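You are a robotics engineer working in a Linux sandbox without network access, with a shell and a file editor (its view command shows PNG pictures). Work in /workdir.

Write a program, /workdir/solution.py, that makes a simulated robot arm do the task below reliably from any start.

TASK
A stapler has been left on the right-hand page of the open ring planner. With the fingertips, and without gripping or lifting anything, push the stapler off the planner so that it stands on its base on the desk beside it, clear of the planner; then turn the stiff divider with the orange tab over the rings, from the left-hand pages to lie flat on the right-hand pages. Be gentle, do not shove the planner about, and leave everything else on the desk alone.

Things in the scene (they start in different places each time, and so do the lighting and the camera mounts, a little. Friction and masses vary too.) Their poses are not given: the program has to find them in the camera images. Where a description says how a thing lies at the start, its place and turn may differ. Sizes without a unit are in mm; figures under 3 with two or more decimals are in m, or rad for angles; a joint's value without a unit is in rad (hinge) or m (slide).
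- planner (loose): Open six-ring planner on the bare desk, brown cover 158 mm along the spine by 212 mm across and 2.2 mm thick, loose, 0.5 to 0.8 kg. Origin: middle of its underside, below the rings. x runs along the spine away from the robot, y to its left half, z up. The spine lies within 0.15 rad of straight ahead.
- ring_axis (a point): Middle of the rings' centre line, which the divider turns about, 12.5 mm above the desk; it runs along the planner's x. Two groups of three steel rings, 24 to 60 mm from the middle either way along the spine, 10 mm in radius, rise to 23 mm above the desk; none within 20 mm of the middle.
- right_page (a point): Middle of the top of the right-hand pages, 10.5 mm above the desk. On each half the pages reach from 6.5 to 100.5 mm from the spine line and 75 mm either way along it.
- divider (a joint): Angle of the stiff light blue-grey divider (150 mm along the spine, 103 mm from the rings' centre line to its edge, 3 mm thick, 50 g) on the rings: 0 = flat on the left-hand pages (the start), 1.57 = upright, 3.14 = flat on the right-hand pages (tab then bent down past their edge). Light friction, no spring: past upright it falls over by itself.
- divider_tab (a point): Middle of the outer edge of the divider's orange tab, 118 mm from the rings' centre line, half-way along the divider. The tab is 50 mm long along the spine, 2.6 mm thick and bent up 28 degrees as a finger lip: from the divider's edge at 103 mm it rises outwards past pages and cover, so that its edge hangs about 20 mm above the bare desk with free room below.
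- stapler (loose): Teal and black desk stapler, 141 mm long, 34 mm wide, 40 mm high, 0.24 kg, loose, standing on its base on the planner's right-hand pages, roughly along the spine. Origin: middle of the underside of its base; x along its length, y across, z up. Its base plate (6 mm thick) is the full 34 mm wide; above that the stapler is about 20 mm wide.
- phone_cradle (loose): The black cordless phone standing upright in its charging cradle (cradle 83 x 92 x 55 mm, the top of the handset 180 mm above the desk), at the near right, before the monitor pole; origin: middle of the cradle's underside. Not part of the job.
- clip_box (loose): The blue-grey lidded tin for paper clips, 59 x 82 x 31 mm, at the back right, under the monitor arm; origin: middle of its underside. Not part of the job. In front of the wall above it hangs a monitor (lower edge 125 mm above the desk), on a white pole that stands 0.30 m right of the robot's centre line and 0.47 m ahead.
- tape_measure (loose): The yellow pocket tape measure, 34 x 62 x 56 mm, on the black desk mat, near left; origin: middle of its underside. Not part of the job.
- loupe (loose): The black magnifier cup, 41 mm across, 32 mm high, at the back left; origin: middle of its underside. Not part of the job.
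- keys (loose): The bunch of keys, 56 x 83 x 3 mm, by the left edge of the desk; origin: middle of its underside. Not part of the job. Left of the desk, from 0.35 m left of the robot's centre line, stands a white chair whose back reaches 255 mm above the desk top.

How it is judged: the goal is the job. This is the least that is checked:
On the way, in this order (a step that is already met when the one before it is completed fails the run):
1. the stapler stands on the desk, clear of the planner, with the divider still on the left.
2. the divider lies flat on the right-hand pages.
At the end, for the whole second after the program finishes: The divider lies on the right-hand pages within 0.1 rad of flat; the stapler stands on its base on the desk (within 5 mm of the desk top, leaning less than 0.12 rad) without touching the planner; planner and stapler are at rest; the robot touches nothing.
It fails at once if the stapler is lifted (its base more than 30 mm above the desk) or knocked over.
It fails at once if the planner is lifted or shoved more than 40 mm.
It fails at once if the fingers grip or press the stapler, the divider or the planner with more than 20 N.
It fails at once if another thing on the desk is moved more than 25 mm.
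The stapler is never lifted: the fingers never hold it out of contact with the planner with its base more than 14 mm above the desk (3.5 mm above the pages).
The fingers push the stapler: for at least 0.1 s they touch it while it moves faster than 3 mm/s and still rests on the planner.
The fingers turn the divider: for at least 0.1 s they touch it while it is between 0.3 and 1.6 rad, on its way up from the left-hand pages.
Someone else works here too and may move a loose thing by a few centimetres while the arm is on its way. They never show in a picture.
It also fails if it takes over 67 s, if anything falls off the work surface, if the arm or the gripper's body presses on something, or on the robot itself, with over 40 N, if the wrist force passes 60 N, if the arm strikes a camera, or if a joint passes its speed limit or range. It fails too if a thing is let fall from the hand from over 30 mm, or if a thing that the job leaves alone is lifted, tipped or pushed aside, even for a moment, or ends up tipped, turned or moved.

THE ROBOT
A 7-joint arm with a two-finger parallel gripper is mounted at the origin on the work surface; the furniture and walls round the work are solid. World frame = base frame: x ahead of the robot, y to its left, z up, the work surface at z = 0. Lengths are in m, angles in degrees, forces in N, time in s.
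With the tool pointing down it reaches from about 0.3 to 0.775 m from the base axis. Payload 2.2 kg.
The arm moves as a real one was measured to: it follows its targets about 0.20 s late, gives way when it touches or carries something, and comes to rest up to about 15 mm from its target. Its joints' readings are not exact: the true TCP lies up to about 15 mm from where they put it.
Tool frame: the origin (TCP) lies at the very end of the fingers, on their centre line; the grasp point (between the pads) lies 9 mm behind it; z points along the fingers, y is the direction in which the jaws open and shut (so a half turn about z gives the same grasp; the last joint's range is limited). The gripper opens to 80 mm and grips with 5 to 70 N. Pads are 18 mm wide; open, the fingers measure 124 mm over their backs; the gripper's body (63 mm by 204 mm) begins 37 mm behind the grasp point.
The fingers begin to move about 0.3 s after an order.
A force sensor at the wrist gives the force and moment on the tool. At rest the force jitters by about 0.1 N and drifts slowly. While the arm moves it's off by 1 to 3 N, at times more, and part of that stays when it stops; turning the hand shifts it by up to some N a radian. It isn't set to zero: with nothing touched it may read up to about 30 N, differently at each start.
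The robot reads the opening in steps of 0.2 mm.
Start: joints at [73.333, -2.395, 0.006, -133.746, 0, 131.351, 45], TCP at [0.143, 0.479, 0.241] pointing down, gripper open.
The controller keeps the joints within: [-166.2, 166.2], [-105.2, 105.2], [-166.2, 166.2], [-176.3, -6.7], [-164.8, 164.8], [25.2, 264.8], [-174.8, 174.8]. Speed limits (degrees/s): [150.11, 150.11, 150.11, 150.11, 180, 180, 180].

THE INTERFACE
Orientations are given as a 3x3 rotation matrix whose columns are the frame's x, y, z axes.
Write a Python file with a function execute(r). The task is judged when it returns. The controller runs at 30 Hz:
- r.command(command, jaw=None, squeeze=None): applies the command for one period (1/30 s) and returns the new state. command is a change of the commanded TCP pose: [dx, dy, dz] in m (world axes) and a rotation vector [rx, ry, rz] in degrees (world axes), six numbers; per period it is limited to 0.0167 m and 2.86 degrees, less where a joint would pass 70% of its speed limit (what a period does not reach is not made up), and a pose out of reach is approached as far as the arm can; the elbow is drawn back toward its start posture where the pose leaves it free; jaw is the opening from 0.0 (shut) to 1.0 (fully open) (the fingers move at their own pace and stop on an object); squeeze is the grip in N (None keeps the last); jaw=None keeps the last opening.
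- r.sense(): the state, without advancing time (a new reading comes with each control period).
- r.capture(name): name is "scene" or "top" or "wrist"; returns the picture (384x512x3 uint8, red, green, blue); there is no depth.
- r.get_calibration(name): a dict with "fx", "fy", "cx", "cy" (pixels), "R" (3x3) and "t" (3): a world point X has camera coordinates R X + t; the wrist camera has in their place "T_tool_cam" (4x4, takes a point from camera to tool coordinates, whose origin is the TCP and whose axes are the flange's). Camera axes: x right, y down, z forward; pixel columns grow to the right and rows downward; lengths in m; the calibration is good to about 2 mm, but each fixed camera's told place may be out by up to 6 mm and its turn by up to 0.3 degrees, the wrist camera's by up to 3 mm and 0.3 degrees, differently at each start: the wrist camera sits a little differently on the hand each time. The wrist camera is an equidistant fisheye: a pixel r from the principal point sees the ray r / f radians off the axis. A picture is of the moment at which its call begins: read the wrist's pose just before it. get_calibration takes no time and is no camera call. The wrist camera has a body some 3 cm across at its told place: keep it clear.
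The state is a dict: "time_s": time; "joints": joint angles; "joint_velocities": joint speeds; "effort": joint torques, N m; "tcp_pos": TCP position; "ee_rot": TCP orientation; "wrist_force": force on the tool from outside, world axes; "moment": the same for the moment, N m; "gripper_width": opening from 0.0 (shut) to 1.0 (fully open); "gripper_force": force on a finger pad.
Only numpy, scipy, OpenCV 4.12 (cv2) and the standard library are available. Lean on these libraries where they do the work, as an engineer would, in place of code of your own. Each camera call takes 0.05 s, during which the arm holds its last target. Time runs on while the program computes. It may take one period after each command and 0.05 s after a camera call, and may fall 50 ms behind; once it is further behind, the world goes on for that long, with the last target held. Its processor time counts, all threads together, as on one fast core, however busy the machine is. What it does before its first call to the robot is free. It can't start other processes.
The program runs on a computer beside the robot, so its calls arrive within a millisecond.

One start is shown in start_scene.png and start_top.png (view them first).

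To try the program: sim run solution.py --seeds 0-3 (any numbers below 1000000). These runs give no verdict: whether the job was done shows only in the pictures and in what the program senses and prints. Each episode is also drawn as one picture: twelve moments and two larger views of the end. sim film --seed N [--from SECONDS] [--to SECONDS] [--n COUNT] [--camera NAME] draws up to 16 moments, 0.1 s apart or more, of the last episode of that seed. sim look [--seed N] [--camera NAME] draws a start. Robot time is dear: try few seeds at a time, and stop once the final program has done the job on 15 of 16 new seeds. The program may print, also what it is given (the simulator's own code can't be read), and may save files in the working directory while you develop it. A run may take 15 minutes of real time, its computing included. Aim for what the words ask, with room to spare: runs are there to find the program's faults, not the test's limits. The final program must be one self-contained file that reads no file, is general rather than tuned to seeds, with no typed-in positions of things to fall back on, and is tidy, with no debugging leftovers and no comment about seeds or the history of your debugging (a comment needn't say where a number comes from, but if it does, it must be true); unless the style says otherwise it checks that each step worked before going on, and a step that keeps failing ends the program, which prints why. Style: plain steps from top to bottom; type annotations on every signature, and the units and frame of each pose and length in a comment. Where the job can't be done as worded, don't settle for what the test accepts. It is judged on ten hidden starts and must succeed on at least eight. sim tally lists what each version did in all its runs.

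```bash
cd /workdir; ls -la; sim --help; nproc; python3 -c "import cv2,scipy;print(cv2.__version__,scipy.__version__)"
```

View /workdir/start_scene.png

View /workdir/start_top.png

```text
total 536
drwxr-xr-x  3 agent agent   4096 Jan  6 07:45 .
drwxr-xr-x 23 root  root    4096 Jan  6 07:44 ..
drwxr-xr-x  2 agent agent   4096 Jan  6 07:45 pics
-rw-r--r--  1 agent agent 290592 Jan  1  1970 start_scene.png
-rw-r--r--  1 agent agent 241761 Jan  1  1970 start_top.png
usage: sim [-h] {run,look,film,tally} ...

positional arguments:
  {run,look,film,tally}

options:
  -h, --help            show this help message and exit
4
4.12.0 1.16.1
```

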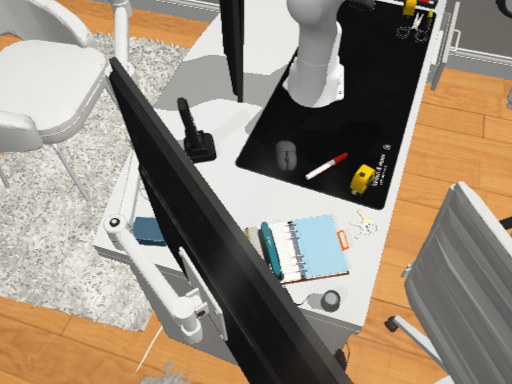

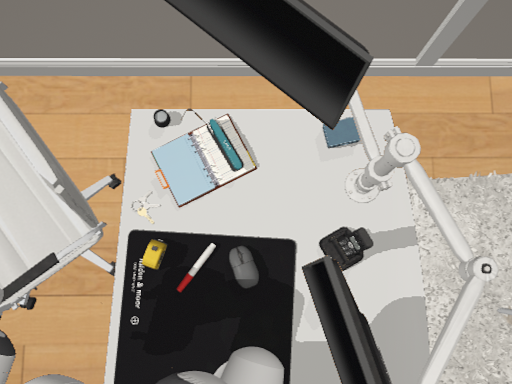

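```bash
cd /workdir; for c in run look film tally; do sim $c --help; done; ls pics; python3 -c "
import cv2
for n in ['scene','top']:
    a=cv2.imread(f'start_{n}.png');print(a.shape)
    cv2.imwrite(f'/tmp/{n}_big.png',cv2.resize(a,None,fx=3,fy=3,interpolation=cv2.INTER_CUBIC))
"
```

View /tmp/top_big.png

View /tmp/scene_big.png

```text
usage: sim run [-h] [--seeds SEEDS] [--film] program

positional arguments:
  program

options:
  -h, --help     show this help message and exit
  --seeds SEEDS
  --film
usage: sim look [-h] [--seed SEED] [--camera CAMERA]

options:
  -h, --help       show this help message and exit
  --seed SEED
  --camera CAMERA
usage: sim film [-h] [--seed SEED] [--from START] [--to STOP] [--n N]
                [--camera CAMERA]

options:
  -h, --help       show this help message and exit
  --seed SEED
  --from START
  --to STOP
  --n N
  --camera CAMERA
usage: sim tally [-h] [program]

positional arguments:
  program

options:
  -h, --help  show this help message and exit
(384, 512, 3)
(384, 512, 3)
```

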